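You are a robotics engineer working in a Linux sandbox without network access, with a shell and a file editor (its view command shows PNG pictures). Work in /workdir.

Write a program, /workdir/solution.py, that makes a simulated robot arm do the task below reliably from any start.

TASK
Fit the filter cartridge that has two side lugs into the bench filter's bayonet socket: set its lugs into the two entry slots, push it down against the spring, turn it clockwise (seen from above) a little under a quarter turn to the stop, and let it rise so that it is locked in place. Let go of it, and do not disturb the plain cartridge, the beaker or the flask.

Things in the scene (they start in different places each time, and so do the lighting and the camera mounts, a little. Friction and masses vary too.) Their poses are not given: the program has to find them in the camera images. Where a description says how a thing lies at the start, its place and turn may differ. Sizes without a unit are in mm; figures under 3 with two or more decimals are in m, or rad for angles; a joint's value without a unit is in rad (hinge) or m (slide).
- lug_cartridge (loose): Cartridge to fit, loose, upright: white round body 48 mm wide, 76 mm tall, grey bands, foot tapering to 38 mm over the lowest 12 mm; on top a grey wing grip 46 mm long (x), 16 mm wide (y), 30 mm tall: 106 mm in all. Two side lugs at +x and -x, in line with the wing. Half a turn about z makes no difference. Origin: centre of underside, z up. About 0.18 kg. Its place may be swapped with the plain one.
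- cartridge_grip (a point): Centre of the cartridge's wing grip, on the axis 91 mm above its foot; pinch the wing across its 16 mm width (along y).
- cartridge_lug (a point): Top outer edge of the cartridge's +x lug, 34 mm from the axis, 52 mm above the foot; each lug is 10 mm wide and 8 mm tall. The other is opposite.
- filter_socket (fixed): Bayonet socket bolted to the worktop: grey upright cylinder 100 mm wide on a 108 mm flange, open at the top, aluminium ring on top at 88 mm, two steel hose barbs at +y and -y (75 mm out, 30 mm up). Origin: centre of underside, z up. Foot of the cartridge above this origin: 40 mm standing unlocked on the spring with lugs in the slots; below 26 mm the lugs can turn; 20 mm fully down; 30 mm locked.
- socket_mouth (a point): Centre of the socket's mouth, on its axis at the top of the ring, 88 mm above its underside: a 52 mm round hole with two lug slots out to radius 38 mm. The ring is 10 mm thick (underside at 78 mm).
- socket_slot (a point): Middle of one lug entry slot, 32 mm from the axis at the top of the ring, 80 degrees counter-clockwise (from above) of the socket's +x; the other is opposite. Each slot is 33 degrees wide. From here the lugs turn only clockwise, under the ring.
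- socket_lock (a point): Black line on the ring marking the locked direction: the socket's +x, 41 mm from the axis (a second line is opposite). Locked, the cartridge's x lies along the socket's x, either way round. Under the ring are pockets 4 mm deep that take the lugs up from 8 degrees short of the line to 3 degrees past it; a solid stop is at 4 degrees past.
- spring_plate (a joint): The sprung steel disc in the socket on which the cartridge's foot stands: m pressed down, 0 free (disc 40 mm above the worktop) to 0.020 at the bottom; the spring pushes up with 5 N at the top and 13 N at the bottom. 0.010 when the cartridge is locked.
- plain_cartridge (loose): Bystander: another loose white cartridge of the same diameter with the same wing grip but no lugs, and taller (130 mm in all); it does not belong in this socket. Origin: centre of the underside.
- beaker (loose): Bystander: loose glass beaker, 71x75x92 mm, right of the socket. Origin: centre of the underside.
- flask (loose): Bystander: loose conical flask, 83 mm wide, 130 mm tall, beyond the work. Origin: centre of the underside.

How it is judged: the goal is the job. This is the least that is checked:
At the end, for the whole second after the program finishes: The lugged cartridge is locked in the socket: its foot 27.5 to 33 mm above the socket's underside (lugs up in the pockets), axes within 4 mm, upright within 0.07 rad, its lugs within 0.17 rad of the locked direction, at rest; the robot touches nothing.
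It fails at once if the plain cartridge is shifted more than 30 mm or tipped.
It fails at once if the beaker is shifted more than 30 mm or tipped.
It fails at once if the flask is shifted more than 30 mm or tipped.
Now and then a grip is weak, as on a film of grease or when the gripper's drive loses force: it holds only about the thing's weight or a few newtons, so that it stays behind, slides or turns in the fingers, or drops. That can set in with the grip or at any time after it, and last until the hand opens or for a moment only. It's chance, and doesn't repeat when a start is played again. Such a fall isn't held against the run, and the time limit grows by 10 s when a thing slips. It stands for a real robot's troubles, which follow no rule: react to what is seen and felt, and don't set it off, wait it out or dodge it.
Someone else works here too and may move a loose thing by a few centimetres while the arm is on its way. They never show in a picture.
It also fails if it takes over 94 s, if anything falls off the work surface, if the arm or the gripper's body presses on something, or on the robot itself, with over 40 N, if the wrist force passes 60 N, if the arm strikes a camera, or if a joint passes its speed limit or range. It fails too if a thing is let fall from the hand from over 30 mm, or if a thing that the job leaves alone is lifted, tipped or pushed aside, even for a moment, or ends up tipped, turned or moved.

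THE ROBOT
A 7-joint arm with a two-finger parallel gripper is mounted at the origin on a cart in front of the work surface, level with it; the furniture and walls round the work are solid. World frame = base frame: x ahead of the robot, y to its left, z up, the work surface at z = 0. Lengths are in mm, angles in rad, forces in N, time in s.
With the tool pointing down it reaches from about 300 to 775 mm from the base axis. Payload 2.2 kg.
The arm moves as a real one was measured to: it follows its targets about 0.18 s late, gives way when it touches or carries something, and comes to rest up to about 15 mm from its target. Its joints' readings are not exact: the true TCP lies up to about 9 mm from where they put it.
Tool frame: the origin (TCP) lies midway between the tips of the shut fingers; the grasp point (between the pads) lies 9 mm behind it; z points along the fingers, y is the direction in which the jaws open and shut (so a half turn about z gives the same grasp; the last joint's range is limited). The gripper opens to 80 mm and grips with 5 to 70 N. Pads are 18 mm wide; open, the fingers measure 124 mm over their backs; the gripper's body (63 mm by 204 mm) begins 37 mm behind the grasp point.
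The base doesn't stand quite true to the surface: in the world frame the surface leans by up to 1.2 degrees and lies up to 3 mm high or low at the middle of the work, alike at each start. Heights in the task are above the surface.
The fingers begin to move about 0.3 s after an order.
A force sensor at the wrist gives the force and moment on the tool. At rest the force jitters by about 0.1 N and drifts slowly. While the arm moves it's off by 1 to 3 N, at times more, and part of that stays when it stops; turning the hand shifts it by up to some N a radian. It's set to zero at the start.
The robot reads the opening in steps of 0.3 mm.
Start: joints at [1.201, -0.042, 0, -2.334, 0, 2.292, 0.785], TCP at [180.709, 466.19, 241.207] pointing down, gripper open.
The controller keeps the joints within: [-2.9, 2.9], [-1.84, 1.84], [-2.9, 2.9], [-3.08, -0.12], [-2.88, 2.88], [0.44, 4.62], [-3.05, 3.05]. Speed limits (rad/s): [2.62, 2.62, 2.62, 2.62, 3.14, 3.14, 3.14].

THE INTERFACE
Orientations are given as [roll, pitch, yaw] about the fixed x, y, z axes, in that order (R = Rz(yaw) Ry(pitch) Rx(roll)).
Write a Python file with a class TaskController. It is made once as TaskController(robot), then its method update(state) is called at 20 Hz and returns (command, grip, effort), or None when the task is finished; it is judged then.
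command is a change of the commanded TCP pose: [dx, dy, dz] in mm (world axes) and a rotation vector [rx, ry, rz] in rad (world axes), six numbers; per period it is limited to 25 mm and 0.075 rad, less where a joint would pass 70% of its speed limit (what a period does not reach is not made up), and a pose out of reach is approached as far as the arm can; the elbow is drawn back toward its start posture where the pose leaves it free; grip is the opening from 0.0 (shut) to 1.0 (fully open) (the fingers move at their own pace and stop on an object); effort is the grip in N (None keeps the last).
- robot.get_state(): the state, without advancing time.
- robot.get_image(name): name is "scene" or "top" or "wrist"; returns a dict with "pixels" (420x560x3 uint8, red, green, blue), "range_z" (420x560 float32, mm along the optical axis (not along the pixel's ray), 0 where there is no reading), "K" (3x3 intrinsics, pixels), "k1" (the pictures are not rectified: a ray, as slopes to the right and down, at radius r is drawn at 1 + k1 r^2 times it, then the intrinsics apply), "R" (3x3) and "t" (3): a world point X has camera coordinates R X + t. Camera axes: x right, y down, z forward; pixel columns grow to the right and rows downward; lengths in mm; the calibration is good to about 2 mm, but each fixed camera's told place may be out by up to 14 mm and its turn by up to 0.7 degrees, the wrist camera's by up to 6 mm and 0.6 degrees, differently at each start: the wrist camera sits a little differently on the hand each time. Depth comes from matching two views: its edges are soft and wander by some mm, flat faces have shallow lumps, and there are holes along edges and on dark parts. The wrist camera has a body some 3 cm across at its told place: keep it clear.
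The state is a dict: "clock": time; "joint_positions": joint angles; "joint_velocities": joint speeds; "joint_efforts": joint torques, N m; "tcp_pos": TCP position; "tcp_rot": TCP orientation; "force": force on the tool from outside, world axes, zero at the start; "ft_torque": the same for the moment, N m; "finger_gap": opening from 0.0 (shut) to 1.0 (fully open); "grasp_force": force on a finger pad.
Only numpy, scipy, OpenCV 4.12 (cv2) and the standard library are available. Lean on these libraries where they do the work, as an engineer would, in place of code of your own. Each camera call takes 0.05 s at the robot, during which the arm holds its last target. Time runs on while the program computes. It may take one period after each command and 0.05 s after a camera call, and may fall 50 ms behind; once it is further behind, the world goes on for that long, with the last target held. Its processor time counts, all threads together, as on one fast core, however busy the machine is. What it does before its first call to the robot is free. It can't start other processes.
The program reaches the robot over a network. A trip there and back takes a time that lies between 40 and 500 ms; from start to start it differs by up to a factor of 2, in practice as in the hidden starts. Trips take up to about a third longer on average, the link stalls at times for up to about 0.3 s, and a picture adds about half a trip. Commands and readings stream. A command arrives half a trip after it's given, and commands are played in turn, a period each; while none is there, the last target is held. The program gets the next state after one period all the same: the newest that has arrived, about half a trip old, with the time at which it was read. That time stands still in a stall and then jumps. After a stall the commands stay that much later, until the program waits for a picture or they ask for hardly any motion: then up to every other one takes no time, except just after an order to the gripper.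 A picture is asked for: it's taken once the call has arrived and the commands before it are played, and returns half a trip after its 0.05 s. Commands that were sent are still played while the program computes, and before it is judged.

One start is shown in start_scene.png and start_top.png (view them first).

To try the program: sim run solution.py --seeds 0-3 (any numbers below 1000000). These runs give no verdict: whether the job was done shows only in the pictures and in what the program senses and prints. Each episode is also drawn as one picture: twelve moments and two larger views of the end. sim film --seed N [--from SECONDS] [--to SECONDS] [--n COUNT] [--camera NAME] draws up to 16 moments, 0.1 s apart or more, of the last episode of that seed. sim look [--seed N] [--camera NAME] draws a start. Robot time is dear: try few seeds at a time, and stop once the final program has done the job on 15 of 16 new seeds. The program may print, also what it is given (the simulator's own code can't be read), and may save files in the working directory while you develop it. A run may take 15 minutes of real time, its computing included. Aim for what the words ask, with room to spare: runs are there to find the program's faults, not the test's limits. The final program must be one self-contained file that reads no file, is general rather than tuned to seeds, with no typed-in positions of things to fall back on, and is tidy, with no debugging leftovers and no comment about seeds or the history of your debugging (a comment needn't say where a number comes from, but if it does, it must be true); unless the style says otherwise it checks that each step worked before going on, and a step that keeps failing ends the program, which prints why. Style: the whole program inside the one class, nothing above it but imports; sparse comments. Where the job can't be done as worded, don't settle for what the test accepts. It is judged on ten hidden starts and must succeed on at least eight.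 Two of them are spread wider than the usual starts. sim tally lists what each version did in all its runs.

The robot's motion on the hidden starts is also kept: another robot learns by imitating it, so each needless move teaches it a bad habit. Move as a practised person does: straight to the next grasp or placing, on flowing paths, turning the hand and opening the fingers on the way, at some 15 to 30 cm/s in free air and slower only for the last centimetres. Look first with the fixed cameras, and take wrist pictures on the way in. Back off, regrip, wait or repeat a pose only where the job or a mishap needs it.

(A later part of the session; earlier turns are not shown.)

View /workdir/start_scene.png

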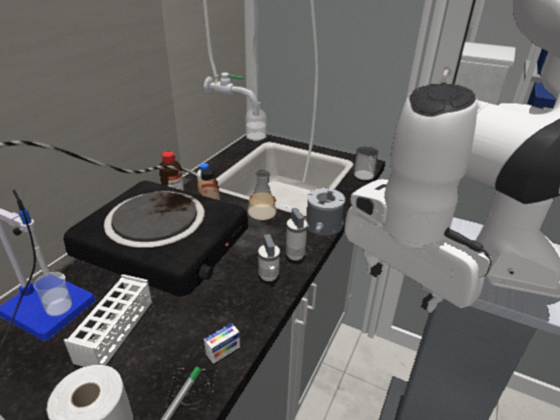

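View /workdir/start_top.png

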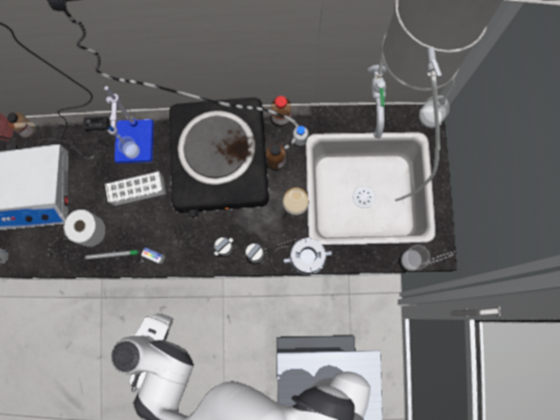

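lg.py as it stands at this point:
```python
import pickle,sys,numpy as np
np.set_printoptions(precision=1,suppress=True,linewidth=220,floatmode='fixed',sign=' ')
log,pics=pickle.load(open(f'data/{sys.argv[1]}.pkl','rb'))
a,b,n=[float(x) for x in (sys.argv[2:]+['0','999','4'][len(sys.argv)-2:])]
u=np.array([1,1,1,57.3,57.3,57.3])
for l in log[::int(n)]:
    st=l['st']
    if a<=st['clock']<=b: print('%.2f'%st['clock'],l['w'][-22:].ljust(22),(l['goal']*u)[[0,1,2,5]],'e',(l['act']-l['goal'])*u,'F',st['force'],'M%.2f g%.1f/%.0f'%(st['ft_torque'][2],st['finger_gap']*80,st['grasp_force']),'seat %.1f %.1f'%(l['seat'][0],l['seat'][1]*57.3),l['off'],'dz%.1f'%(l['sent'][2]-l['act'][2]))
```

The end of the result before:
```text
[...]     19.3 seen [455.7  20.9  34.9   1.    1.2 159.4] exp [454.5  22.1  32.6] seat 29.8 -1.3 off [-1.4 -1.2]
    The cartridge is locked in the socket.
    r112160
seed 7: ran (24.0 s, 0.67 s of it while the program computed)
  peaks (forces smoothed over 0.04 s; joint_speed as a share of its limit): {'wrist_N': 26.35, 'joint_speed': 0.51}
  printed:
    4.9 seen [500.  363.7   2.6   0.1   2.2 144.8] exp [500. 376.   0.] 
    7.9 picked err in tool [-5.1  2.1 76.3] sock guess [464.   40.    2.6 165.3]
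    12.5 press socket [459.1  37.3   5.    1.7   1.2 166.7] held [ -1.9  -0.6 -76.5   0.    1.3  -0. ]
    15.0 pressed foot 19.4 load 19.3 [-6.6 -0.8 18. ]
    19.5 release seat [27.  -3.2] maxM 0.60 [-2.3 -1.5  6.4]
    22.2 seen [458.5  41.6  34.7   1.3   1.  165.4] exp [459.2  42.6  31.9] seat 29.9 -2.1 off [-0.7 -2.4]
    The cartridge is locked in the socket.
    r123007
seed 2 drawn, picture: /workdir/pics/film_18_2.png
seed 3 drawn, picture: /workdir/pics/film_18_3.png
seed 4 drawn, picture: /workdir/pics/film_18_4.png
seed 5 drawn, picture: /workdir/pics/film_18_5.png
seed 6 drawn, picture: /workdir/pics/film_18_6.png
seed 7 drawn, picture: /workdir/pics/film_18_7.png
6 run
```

```bash
cd /workdir; python3 lg.py r149324 3.2 21 4 | cut -c1-190; echo;  python3 lg.py r123007 4 9 3 | cut -c1-190
```

```text
3.83 pick:657/pick/glide    [ 456.1  309.3  159.2  103.1] e [ 0.1  1.5  1.4  0.1  0.0 -0.1] F [-0.6 -0.5 -0.3] M0.00 g44.1/0 seat 79.5 107.1 [   1.6 -293.7] dz-7.6
4.05 pick:657/pick/glide    [ 451.4  308.6  147.5  105.5] e [ 4.8  2.3 13.1  0.3  0.1 -2.4] F [-0.5 -0.6 -0.1] M0.00 g44.1/0 seat 79.5 107.2 [   1.6 -293.9] dz-24.8
4.26 pick:657/pick/glide    [ 449.3  307.8  124.2  109.8] e [ 6.8  3.0 36.3  0.6  0.2 -6.7] F [-0.4 -0.3  0.3] M-0.01 g44.1/0 seat 79.4 107.2 [   1.7 -293.9] dz-48.8
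4.47 pick:657/pick/glide    [ 449.7  307.4  100.8  114.2] e [  3.3   3.7  52.8   0.6   0.9 -10.1] F [-0.4  0.4  0.7] M-0.01 g44.1/0 seat 72.5 108.2 [   5.9 -293.4] dz-65.3
4.66 pick:657/pick/glide    [ 450.0  307.1   88.2  116.5] e [-3.9  4.3 47.8  0.3  1.6 -9.6] F [ 0.2 -0.3  0.1] M0.00 g44.1/0 seat 55.0 111.1 [  14.3 -292.8] dz-60.3
4.85 pick:657/pick/wait     [ 450.0  307.1   86.6  116.8] e [-7.4  3.9 25.2  0.1  1.8 -6.0] F [-1.9  0.5 -0.4] M-0.01 g44.1/0 seat 31.0 115.0 [  18.4 -292.2] dz-37.7
5.01 pick:657/pick/wait     [ 450.0  307.1   86.6  116.8] e [-7.8  2.8  5.8 -0.0  1.9 -3.0] F [-0.9 -0.4 -0.8] M0.01 g44.1/0 seat 11.7 117.9 [  19.4 -291.3] dz-18.3
5.23 pect:649/inspect/glide [ 450.0  307.1   87.9  116.8] e [-7.1  2.3 -9.8  0.1  1.6 -0.7] F [-0.4 -0.9  0.1] M-0.00 g44.1/0 seat -2.7 120.2 [  18.7 -291.3] dz2.4
5.44 pect:649/inspect/glide [ 450.0  307.1  109.3  116.6] e [ -6.8   2.2 -31.2   0.1   1.6   0.1] F [-0.8 -0.5  0.1] M0.00 g44.1/0 seat -2.8 120.8 [  18.2 -291.3] dz29.3
5.66 pect:649/inspect/glide [ 449.1  307.3  146.2  116.2] e [ -5.2   1.7 -68.0   0.1   1.4   0.7] F [-0.5 -0.8 -0.3] M-0.01 g44.1/0 seat -2.7 121.0 [  17.2 -291.1] dz67.7
5.84 pect:649/inspect/glide [ 439.0  310.1  160.7  116.0] e [  6.3  -1.1 -80.9   0.2   1.1   1.0] F [-0.8 -0.9 -0.4] M-0.01 g44.1/0 seat -1.0 121.1 [  15.4 -291.3] dz82.2
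6.67 pick:657/pick/glide    [ 447.9  316.2  164.0  115.7] e [-1.6 -0.6 -1.0 -0.1  0.2 -0.0] F [-0.4 -0.9  0.1] M-0.00 g44.1/0 seat 82.1 119.7 [  10.6 -298.0] dz-2.4
6.88 pick:657/pick/glide    [ 448.3  312.8  154.9  115.9] e [-2.7  2.2  7.3 -0.1  0.2 -0.3] F [-0.4 -0.7  0.2] M0.00 g44.1/0 seat 81.3 119.7 [  11.4 -297.3] dz-18.2
7.08 pick:657/pick/glide    [ 449.0  308.6  132.8  116.3] e [-3.5  6.4 29.4  0.3 -0.0 -0.7] F [-0.6 -0.6 -0.1] M-0.02 g44.1/0 seat 81.3 119.7 [  11.4 -297.2] dz-41.4
7.28 pick:657/pick/glide    [ 449.7  307.6  106.9  116.8] e [-7.0  4.7 50.7  0.1  0.1 -0.8] F [-0.4 -1.2  1.3] M-0.00 g44.1/0 seat 76.7 120.1 [  14.6 -293.5] dz-62.9
7.45 pick:657/pick/glide    [ 450.0  307.3   90.1  117.1] e [-10.3   0.9  54.9  -0.4   0.5  -0.7] F [-0.8 -1.2  0.4] M-0.01 g44.1/0 seat 64.2 120.5 [  18.3 -288.3] dz-67.0
7.67 pick:657/pick/glide    [ 450.1  307.2   86.6  117.2] e [-9.6 -3.7 34.8 -0.9  0.7 -0.3] F [-0.8 -0.6 -0.0] M-0.01 g44.1/0 seat 40.5 121.0 [  18.2 -283.3] dz-46.6
7.87 pick:657/pick/wait     [ 450.1  307.2   86.6  117.2] e [-9.9 -6.1 11.2 -1.3  0.9  0.2] F [-0.4 -1.0 -0.3] M-0.00 g44.1/0 seat 16.9 121.5 [  19.1 -280.7] dz-23.0
8.07 pick:657/pick/wait     [ 450.1  307.2   86.6  117.2] e [-11.1  -7.4  -7.0  -1.5   1.0   0.6] F [-0.1 -0.7 -0.5] M-0.01 g44.1/0 seat -1.3 121.9 [  20.7 -279.2] dz-4.4
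8.28 pick:657/pick/wait     [ 450.1  307.2   86.6  117.2] e [-9.8 -6.9 -8.2 -1.3  0.7  0.7] F [-0.6 -0.4 -0.0] M-0.02 g44.1/0 seat -2.6 122.0 [  19.1 -280.3] dz-2.3
8.47 pick:657/pick/wait     [ 450.1  307.2   86.6  117.2] e [-9.6 -6.6 -8.2 -1.2  0.7  0.7] F [-0.6 -0.4 -0.0] M-0.01 g44.1/0 seat -2.5 122.0 [  18.9 -280.6] dz-1.5
8.67 pick:657/pick/wait     [ 450.1  307.2   86.6  117.2] e [-9.2 -6.1 -8.0 -1.1  0.6  0.7] F [-0.3 -0.6 -0.1] M0.00 g44.1/0 seat -2.3 122.0 [  18.4 -281.5] dz-0.8
8.86 pick:657/pick/wait     [ 450.1  307.2   86.6  117.2] e [-8.8 -5.7 -7.8 -0.9  0.5  0.7] F [-0.8 -0.6 -0.2] M-0.02 g44.1/0 seat -2.1 122.0 [  17.9 -282.1] dz-0.1
9.07 pick:657/pick/wait     [ 450.1  307.2   86.6  117.2] e [-8.0 -4.9 -7.1 -0.8  0.4  0.7] F [-0.9 -0.7 -0.0] M-0.02 g44.1/0 seat -1.5 122.0 [  17.0 -283.0] dz0.1
9.24 pick:657/pick/wait     [ 450.1  307.2   86.6  117.2] e [-7.1 -4.2 -6.3 -0.7  0.3  0.7] F [-0.7 -0.6  0.4] M-0.01 g44.1/0 seat -0.7 122.0 [  16.0 -284.0] dz0.3
9.46 pick:657/pick/wait     [ 450.1  307.2   86.6  117.2] e [-6.0 -3.3 -5.4 -0.6  0.2  0.7] F [-0.7 -0.3  0.1] M0.00 g44.1/0 seat 0.2 121.9 [  14.8 -285.1] dz0.2
9.65 pick:657/pick/wait     [ 450.1  307.2   86.6  117.2] e [-5.0 -2.6 -4.6 -0.5  0.1  0.7] F [-0.4 -0.9  0.3] M-0.01 g44.1/0 seat 1.0 121.9 [  13.7 -286.0] dz0.0
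9.87 pick:657/pick/wait     [ 450.1  307.2   86.6  117.2] e [-3.8 -2.0 -3.7 -0.4  0.0  0.6] F [-0.7 -0.4  0.2] M-0.01 g44.1/0 seat 1.8 121.9 [  12.5 -286.9] dz-0.3
10.07 pick:657/pick/wait     [ 450.1  307.2   86.6  117.2] e [-2.8 -1.4 -2.9 -0.3 -0.1  0.6] F [-0.8 -1.1  0.1] M-0.00 g44.1/0 seat 2.6 121.9 [  11.3 -287.7] dz-0.7
10.23 pick:657/pick/wait     [ 450.1  307.2   86.6  117.2] e [-2.1 -1.1 -2.4 -0.2 -0.1  0.6] F [-0.3 -0.8 -0.2] M-0.01 g44.1/0 seat 3.1 121.8 [  10.6 -288.1] dz-0.9
10.47 pick:657/pick/wait     [ 450.1  307.2   86.6  117.2] e [-1.3 -0.8 -1.9 -0.1 -0.2  0.5] F [-0.7 -0.5 -0.0] M-0.01 g41.8/0 seat 3.7 121.8 [   9.7 -288.6] dz-1.3
10.68 pick:657/pick/wait     [ 450.1  307.2   86.6  117.2] e [-0.8 -0.6 -1.5 -0.1 -0.2  0.5] F [-0.8 -0.8 -0.2] M-0.00 g23.5/0 seat 4.0 121.8 [   9.2 -288.9] dz-1.4
10.88 insert:131/glide       [ 450.1  307.2   89.0  116.9] e [-0.6 -0.5 -3.8 -0.1 -0.2  0.8] F [-0.7 -0.5 -0.5] M-0.01 g15.6/60 seat 5.6 121.8 [   9.2 -289.3] dz6.9
11.05 insert:131/glide       [ 450.1  307.2  103.0  115.4] e [ -0.6  -0.5 -17.8  -0.1  -0.2   2.2] F [-0.5 -0.7 -0.1] M-0.00 g15.6/60 seat 5.6 121.8 [   9.2 -289.3] dz24.0
11.26 insert:131/glide       [ 450.1  307.2  133.8  112.1] e [ -0.5  -0.5 -48.5  -0.1  -0.2   5.5] F [-0.9 -0.6 -1.4] M-0.02 g15.9/25 seat 5.7 121.8 [   9.1 -289.4] dz55.1
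11.43 insert:131/glide       [ 449.7  299.6  179.8  107.1] e [  2.3   8.2 -92.4   0.1  -0.4  10.0] F [-1.2 -0.8 -1.1] M-0.01 g15.9/12 seat 7.7 121.2 [   6.4 -290.9] dz99.0
11.68 insert:131/glide       [ 447.2  249.7  206.5  100.8] e [   8.2   60.5 -101.6    0.2   -0.5   13.2] F [-0.5 -1.0 -2.2] M-0.01 g15.6/60 seat 25.2 118.1 [   2.7 -293.2] dz109.0
11.85 insert:131/glide       [ 443.8  185.6  207.1   94.0] e [ 13.2 125.7 -72.5   0.2  -0.5  16.6] F [-0.4 -1.1 -1.5] M0.00 g15.6/60 seat 54.9 114.7 [   0.4 -294.0] dz80.3
12.07 insert:131/glide       [ 440.7  124.5  207.1   87.4] e [ 20.8 172.3 -19.4   0.2  -0.5  17.0] F [-0.8  3.5 -1.7] M0.00 g15.6/60 seat 107.6 108.6 [  -6.6 -278.9] dz27.3
12.28 insert:131/glide       [ 438.1   73.8  207.1   82.0] e [ 30.9 169.0   6.7   0.4  -0.8  15.5] F [ 1.1  1.7 -0.2] M-0.00 g15.6/60 seat 132.3 101.7 [ -19.0 -225.5] dz0.9
12.47 insert:131/glide       [ 436.3   38.7  206.4   78.3] e [  29.0  135.4    5.7    0.3    0.4   12.2] F [ 1.1  0.1 -1.9] M-0.01 g15.6/60 seat 129.4 94.6 [ -18.4 -156.4] dz1.0
12.67 insert:131/glide       [ 435.3   20.9  204.8   76.4] e [ 23.0  92.6   4.9   0.7   0.9   7.6] F [-0.2 -1.9 -2.2] M0.01 g15.6/60 seat 126.0 88.1 [-15.1 -96.1] dz1.4
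12.86 insert:131/glide       [ 435.3   19.6  201.2   75.9] e [ 17.5  47.4   8.5   0.6   0.8   3.6] F [ 0.2 -0.5 -2.0] M-0.00 g15.6/60 seat 125.1 83.6 [-13.1 -49.2] dz-8.8
13.68 insert:145/glide       [ 439.2   18.4  198.6   73.4] e [ 0.1  2.5  0.3  0.1  0.0  0.9] F [-0.0 -0.2 -1.7] M0.00 g15.6/60 seat 108.5 88.6 [  2.9 -11.8] dz1.3
13.93 insert:145/glide       [ 438.6   10.3  193.3   68.7] e [  0.7  10.5   5.6   0.7   0.2   5.6] F [-0.1  0.0 -1.6] M0.01 g15.6/60 seat 108.5 88.6 [  2.9 -11.8] dz-5.6
14.12 insert:145/glide       [ 438.6   10.2  186.9   65.7] e [  0.8  10.4  12.1   1.1   0.3   8.5] F [ 0.0  0.2 -1.4] M0.01 g15.6/60 seat 108.6 88.5 [  2.7 -11.5] dz-12.7
14.30 insert:146/press/press [ 438.7   10.0  182.3   65.7] e [  0.4   7.0  16.2   0.9   0.2   6.5] F [ 0.4  0.4 -1.5] M0.01 g15.6/60 seat 107.9 86.5 [ 1.8 -7.8] dz-16.7
14.53 insert:146/press/press [ 438.8    9.7  169.5   65.7] e [-2.4  1.5 22.7  0.3 -0.0  2.3] F [-0.1 -0.2 -1.4] M-0.01 g15.6/60 seat 101.6 82.3 [ 2.5 -0.8] dz-23.3
14.71 insert:146/press/press [ 439.0    9.3  156.5   65.7] e [-3.6  3.1 31.0  0.1  0.1  0.9] F [ 0.2  0.2 -1.3] M-0.00 g15.6/60 seat 96.8 81.0 [ 3.7 -1.5] dz-31.6
14.92 insert:146/press/press [ 439.2    8.9  143.5   65.7] e [-3.5  3.7 38.8 -0.1 -0.1  1.0] F [ 0.4 -0.0 -1.2] M0.01 g15.6/60 seat 91.7 81.0 [ 3.3 -1.7] dz-39.4
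15.11 insert:146/press/press [ 439.4    8.5  130.5   65.7] e [-3.9  3.7 40.5 -0.2 -0.1  1.0] F [-0.3  0.2 -1.8] M-0.01 g15.6/60 seat 80.4 81.0 [ 3.5 -1.3] dz-41.1
15.26 insert:146/press/press [ 439.6    8.2  117.5   65.7] e [-3.0  3.6 43.7 -0.4 -0.2  1.0] F [-0.7 -0.1 -1.6] M-0.01 g15.6/60 seat 70.5 81.0 [ 2.4 -1.2] dz-44.3
15.51 insert:146/press/press [ 439.7    8.0  104.5   65.7] e [-3.0  3.1 39.5 -0.6 -0.1  1.1] F [-0.0 -0.1 -2.5] M0.01 g15.6/60 seat 53.3 81.1 [ 2.6 -0.6] dz-40.1
15.72 insert:146/press/press [ 439.7    8.0   94.0   65.7] e [-2.4  2.5 38.2 -0.8 -0.1  1.2] F [ 0.0  0.0 -1.8] M0.01 g15.6/60 seat 41.4 81.2 [ 2.1 -0.3] dz-38.8
15.93 insert:146/press/press [ 439.7    8.0   90.4   65.7] e [-0.9  2.4 34.7 -0.7 -0.4  1.1] F [-1.9  0.1  5.2] M0.01 g15.6/60 seat 34.3 81.1 [ 0.4 -0.8] dz-35.3
16.12 insert:146/press/press [ 439.7    8.0   88.7   65.7] e [-0.4  2.6 29.2 -0.6 -0.6  1.0] F [-2.2 -0.1  8.8] M0.02 g15.6/60 seat 27.2 81.0 [-0.2 -1.5] dz-29.8
16.32 insert:146/press/press [ 439.7    8.0   87.5   65.7] e [ 0.1  2.8 22.8 -0.5 -0.8  0.8] F [-3.2 -0.1 10.9] M0.00 g15.6/60 seat 19.7 80.8 [-0.7 -2.3] dz-23.4
16.52 urn_and_rise:195/glide [ 439.7    8.0   87.5   65.3] e [ 0.4  2.8 22.3 -0.4 -0.9  1.2] F [-6.9 -0.2 20.3] M0.03 g15.6/60 seat 19.1 80.8 [-1.0 -2.6] dz-22.8
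16.71 urn_and_rise:195/glide [ 439.7    8.1   87.5   62.7] e [ 0.4  2.7 22.2 -0.3 -0.9  3.7] F [-6.9  0.1 21.5] M0.05 g15.6/60 seat 19.1 80.7 [-1.0 -2.7] dz-22.8
16.92 urn_and_rise:195/glide [ 439.6    8.3   87.5   56.9] e [ 0.5  2.5 22.2 -0.3 -0.9  9.4] F [-7.5 -0.1 22.2] M0.07 g15.6/60 seat 19.0 80.7 [-1.0 -2.7] dz-22.8
17.12 urn_and_rise:195/glide [ 439.5    8.6   87.5   47.9] e [ 0.6  2.1 22.2 -0.2 -0.9 18.3] F [-6.9 -0.1 22.2] M0.07 g15.6/60 seat 19.0 80.5 [-1.0 -2.9] dz-22.8
17.31 urn_and_rise:195/glide [ 439.4    9.0   87.5   36.1] e [ 0.7  1.6 22.2 -0.1 -0.9 29.3] F [-5.8  0.4 19.2] M0.11 g15.6/60 seat 19.0 79.7 [-0.9 -3.1] dz-22.8
17.50 urn_and_rise:195/glide [ 439.2    9.5   87.5   22.8] e [ 0.8  1.2 22.2  0.0 -0.9 38.5] F [-8.4  2.5 20.9] M0.14 g15.6/60 seat 19.0 75.6 [-1.0 -3.2] dz-22.8
17.73 urn_and_rise:195/glide [ 439.0   10.0   87.5    9.3] e [ 0.7  1.4 22.1  0.1 -0.9 42.9] F [-10.0   0.9  23.7] M0.12 g15.6/60 seat 19.0 66.6 [-0.8 -3.7] dz-22.7
17.93 urn_and_rise:195/glide [438.9  10.5  87.5  -2.9] e [ 0.4  1.3 22.1  0.1 -0.8 44.1] F [-9.8  0.1 23.6] M0.13 g15.6/60 seat 19.0 55.5 [-0.7 -3.8] dz-22.7
18.11 urn_and_rise:195/glide [438.8  10.8  87.5 -12.7] e [ 0.3  1.5 22.1  0.1 -0.8 42.2] F [-9.2  1.4 24.2] M0.13 g15.6/60 seat 19.0 43.8 [-0.5 -4.0] dz-22.7
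18.31 urn_and_rise:195/glide [438.7  11.0  87.5 -19.3] e [ 0.1  2.0 22.1  0.2 -0.7 35.5] F [-10.6   1.5  23.5] M0.11 g15.6/60 seat 19.0 30.5 [-0.3 -4.2] dz-22.6
18.52 urn_and_rise:195/glide [438.6  11.2  87.5 -22.7] e [ 0.0  2.3 22.1  0.3 -0.7 25.8] F [-6.2 -0.3 18.4] M0.07 g15.6/60 seat 19.1 17.5 [-0.3 -4.1] dz-22.7
18.72 urn_and_rise:195/glide [438.6  11.2  87.5 -23.5] e [-0.1  2.6 22.1  0.3 -0.7 16.3] F [-5.6  0.5 17.3] M0.04 g15.6/60 seat 19.1 7.1 [-0.2 -4.1] dz-22.7
18.93 turn_and_rise:201      [438.6  11.2  87.5 -23.5] e [-0.1  3.0 22.1  0.4 -0.7  8.6] F [-3.3  0.8 15.5] M0.01 g15.6/60 seat 19.1 -0.5 [-0.1 -4.1] dz-22.7
19.12 turn_and_rise:201      [438.6  11.2  87.5 -23.5] e [-0.1  2.7 22.1  0.4 -0.7  4.8] F [-5.0 -1.0 16.9] M0.28 g15.6/60 seat 19.1 -4.4 [-0.1 -3.6] dz-22.7
19.32 urn_and_rise:209/glide [438.6  11.2  90.2 -22.8] e [-0.0  2.7 19.4  0.4 -0.7  3.4] F [-4.9 -1.4 17.3] M0.65 g15.6/60 seat 19.1 -5.1 [-0.1 -3.6] dz-20.0
19.52 urn_and_rise:209/glide [438.5  11.2 101.5 -20.3] e [ 0.1  2.7  8.2  0.4 -0.7  0.8] F [-4.8 -1.5 17.2] M0.67 g15.6/60 seat 19.1 -5.2 [-0.1 -3.6] dz-8.8
19.71 urn_and_rise:209/glide [438.4  11.3 115.3 -17.1] e [ 0.2  2.6 -5.7  0.4 -0.7 -2.4] F [-4.9 -1.2 18.0] M0.69 g15.6/60 seat 19.1 -5.2 [-0.1 -3.6] dz5.1
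19.93 urn_and_rise:209/glide [438.3  11.3 122.3 -15.5] e [  0.2   2.6 -12.6   0.4  -0.7  -4.0] F [-4.8 -2.0 18.0] M0.70 g15.6/60 seat 19.1 -5.2 [-0.1 -3.7] dz12.1
20.11 turn_and_rise:210/wait [438.3  11.3 122.7 -15.4] e [  0.0   2.6 -12.9   0.4  -0.6  -3.7] F [ 0.1 -2.5  7.8] M0.40 g15.6/60 seat 19.2 -4.8 [ 0.1 -3.5] dz12.3
20.32 turn_and_rise:210/wait [438.3  11.3 122.7 -15.4] e [ 0.1  2.8 -7.8  0.3 -0.5 -2.2] F [ 0.8 -1.8  7.4] M-0.04 g15.6/60 seat 24.3 -3.3 [ 0.2 -3.5] dz7.3
20.52 ease:661/release/glide [438.3  11.9 122.1 -15.7] e [-0.5  2.3 -2.3  0.3 -0.2 -0.7] F [ 3.7 -1.1  0.1] M-0.11 g15.6/60 seat 29.2 -2.2 [ 0.9 -3.4] dz1.8
20.73 ease:661/release/glide [438.2  14.2 120.0 -16.8] e [-0.5 -0.1 -0.2 -0.0  0.2  0.7] F [ 3.0 -1.9  0.9] M-0.11 g15.6/60 seat 29.2 -1.8 [ 1.1 -3.3] dz-0.4
20.91 lease:661/release/wait [438.2  14.2 120.0 -16.8] e [-0.5 -0.1 -0.2 -0.0  0.2  0.7] F [ 3.2 -1.7  0.9] M-0.12 g15.6/60 seat 29.2 -1.8 [ 1.1 -3.3] dz-0.4

5.22 pick:657/pick/glide    [ 502.0  375.7  160.2  154.3] e [-0.1  1.1  0.9  0.0  0.0  0.2] F [-1.4  0.3  0.1] M-0.01 g44.1/0 seat 81.1 -10.8 [  44.7 -334.7] dz-4.4
5.34 pick:657/pick/glide    [ 500.3  373.3  155.3  153.6] e [ 1.7  3.4  5.7  0.1  0.1  1.0] F [-1.2  0.1  0.1] M-0.00 g44.1/0 seat 81.1 -10.8 [  44.6 -334.6] dz-16.2
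5.53 pick:657/pick/glide    [ 497.2  368.9  143.1  151.9] e [  4.8   7.7  17.9   0.4   0.3   2.6] F [-1.4  0.2  0.4] M-0.00 g44.1/0 seat 81.1 -10.8 [  44.6 -334.6] dz-29.9
5.68 pick:657/pick/glide    [ 496.3  366.8  124.7  149.6] e [  5.7   9.8  36.3   0.8   0.5   5.0] F [-1.3  0.2  0.1] M-0.01 g44.1/0 seat 81.1 -10.8 [  44.6 -334.6] dz-48.6
5.82 pick:657/pick/glide    [ 496.8  366.2  106.1  147.2] e [  5.2  10.4  54.9   1.1   0.7   7.3] F [-1.4  0.1  0.2] M-0.00 g44.1/0 seat 81.1 -10.8 [  44.6 -334.6] dz-67.3
5.99 pick:657/pick/glide    [ 497.2  365.9   92.7  145.6] e [  3.6   9.6  65.7   1.2   1.3   8.8] F [-1.4 -0.0  0.4] M-0.01 g44.1/0 seat 78.5 -10.9 [  46.1 -332.8] dz-78.1
6.12 pick:657/pick/glide    [ 497.4  365.7   87.0  144.9] e [  2.3   8.3  65.9   1.0   1.8   9.2] F [-1.0 -0.2  0.1] M-0.01 g44.1/0 seat 73.1 -11.3 [  47.6 -330.6] dz-78.3
6.26 pick:657/pick/wait     [ 497.4  365.7   86.5  144.8] e [-1.2  5.3 57.2  0.4  2.5  8.1] F [-1.1  1.0  1.1] M-0.01 g44.1/0 seat 63.9 -12.5 [  51.3 -325.9] dz-69.6
6.42 pick:657/pick/wait     [ 497.4  365.7   86.5  144.8] e [-4.9  2.0 41.5  0.1  2.9  6.0] F [-1.2  0.1  0.7] M-0.00 g44.1/0 seat 48.3 -14.5 [  55.0 -321.3] dz-53.9
6.56 pick:657/pick/wait     [ 497.4  365.7   86.5  144.8] e [-6.3  0.2 23.5 -0.1  2.9  3.9] F [-1.4  1.0  0.4] M-0.01 g44.1/0 seat 30.2 -16.6 [  56.6 -319.2] dz-35.8
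6.73 pick:657/pick/wait     [ 497.4  365.7   86.5  144.8] e [-6.9 -0.9  2.2 -0.3  2.9  1.6] F [-2.0 -0.5 -0.3] M-0.02 g44.1/0 seat 9.0 -18.9 [  57.6 -318.0] dz-14.6
6.87 pick:657/pick/wait     [ 497.4  365.7   86.5  144.8] e [-7.4 -1.3 -8.1 -0.4  2.9  0.5] F [-1.9  0.3  1.0] M-0.01 g44.1/1 seat -1.3 -20.0 [  58.3 -317.5] dz-3.9
7.04 pick:657/pick/wait     [ 497.4  365.7   86.5  144.8] e [-6.5 -0.1 -8.2 -0.2  2.6 -0.1] F [-1.2  0.6  0.2] M0.01 g44.1/0 seat -1.4 -20.7 [  57.3 -319.4] dz-3.1
7.18 pick:657/pick/wait     [ 497.4  365.7   86.5  144.8] e [-6.5  0.0 -8.1 -0.2  2.6 -0.3] F [-0.9  0.0  0.3] M-0.01 g44.1/0 seat -1.4 -20.9 [  57.3 -319.5] dz-2.5
7.33 pick:657/pick/wait     [ 497.4  365.7   86.5  144.8] e [-6.0  0.3 -8.2 -0.1  2.5 -0.5] F [-1.1  0.7 -0.1] M-0.01 g44.1/0 seat -1.4 -21.0 [  56.8 -320.1] dz-1.8
7.49 pick:657/pick/wait     [ 497.4  365.7   86.5  144.8] e [-5.3  0.6 -8.3 -0.1  2.2 -0.5] F [-0.8  0.5  0.0] M-0.00 g44.1/0 seat -1.5 -21.1 [  55.8 -320.7] dz-1.0
7.63 pick:657/pick/wait     [ 497.4  365.7   86.5  144.8] e [-4.5  0.8 -8.2 -0.1  2.0 -0.5] F [-1.0  0.4 -0.2] M-0.01 g41.2/0 seat -1.5 -21.1 [  54.8 -321.1] dz-0.4
7.74 pick:657/pick/wait     [ 497.4  365.7   86.5  144.8] e [-3.9  1.0 -8.0 -0.1  1.8 -0.5] F [-1.0  0.4 -0.2] M-0.01 g31.8/0 seat -1.3 -21.1 [  54.0 -321.5] dz0.0
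7.93 insert:131/glide       [ 497.4  365.7   86.7  144.8] e [-2.9  1.3 -7.8 -0.1  1.5 -0.5] F [-1.3  0.3 -1.5] M0.01 g15.6/60 seat 6.6 -21.1 [  47.5 -320.4] dz1.3
8.04 insert:131/glide       [ 497.4  365.7   89.4  144.3] e [ -2.5   1.3 -10.6  -0.2   1.3  -0.1] F [-1.1  0.4 -0.9] M-0.01 g15.6/60 seat 6.5 -21.1 [  47.0 -320.4] dz11.4
8.24 insert:131/glide       [ 497.4  365.7   97.3  143.0] e [ -1.8   1.3 -18.4  -0.2   1.0   1.3] F [-1.3 -0.0 -1.4] M-0.00 g15.6/60 seat 6.6 -21.0 [  46.0 -320.7] dz22.7
8.38 insert:131/glide       [ 497.4  365.7  112.2  140.6] e [ -1.3   1.4 -33.2  -0.2   0.8   3.7] F [-1.0  0.4 -1.3] M-0.01 g15.6/60 seat 6.7 -21.0 [  45.2 -320.9] dz38.8
8.53 insert:131/glide       [ 497.4  365.7  134.8  136.9] e [ -0.9   1.5 -55.7  -0.3   0.6   7.4] F [-1.2  0.6 -1.4] M-0.01 g15.6/60 seat 6.8 -21.0 [  44.5 -321.1] dz62.1
8.68 insert:131/glide       [ 497.4  365.7  164.9  132.0] e [ -0.4   1.6 -85.6  -0.3   0.4  12.3] F [-1.0  0.4 -1.4] M0.00 g15.6/60 seat 7.0 -21.0 [  43.8 -321.4] dz92.8
8.82 insert:131/glide       [ 497.4  365.7  201.9  126.0] e [   0.3    2.0 -121.9   -0.2    0.3   18.2] F [-0.8  0.4 -2.2] M-0.00 g15.6/60 seat 7.6 -21.2 [  43.1 -322.1] dz129.7
8.93 insert:131/glide       [ 494.9  344.9  234.9  119.1] e [   3.8   23.7 -151.4    0.0    0.0   24.5] F [-1.1  0.2 -1.9] M-0.01 g15.6/60 seat 11.2 -21.7 [  41.9 -323.6] dz160.2
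```

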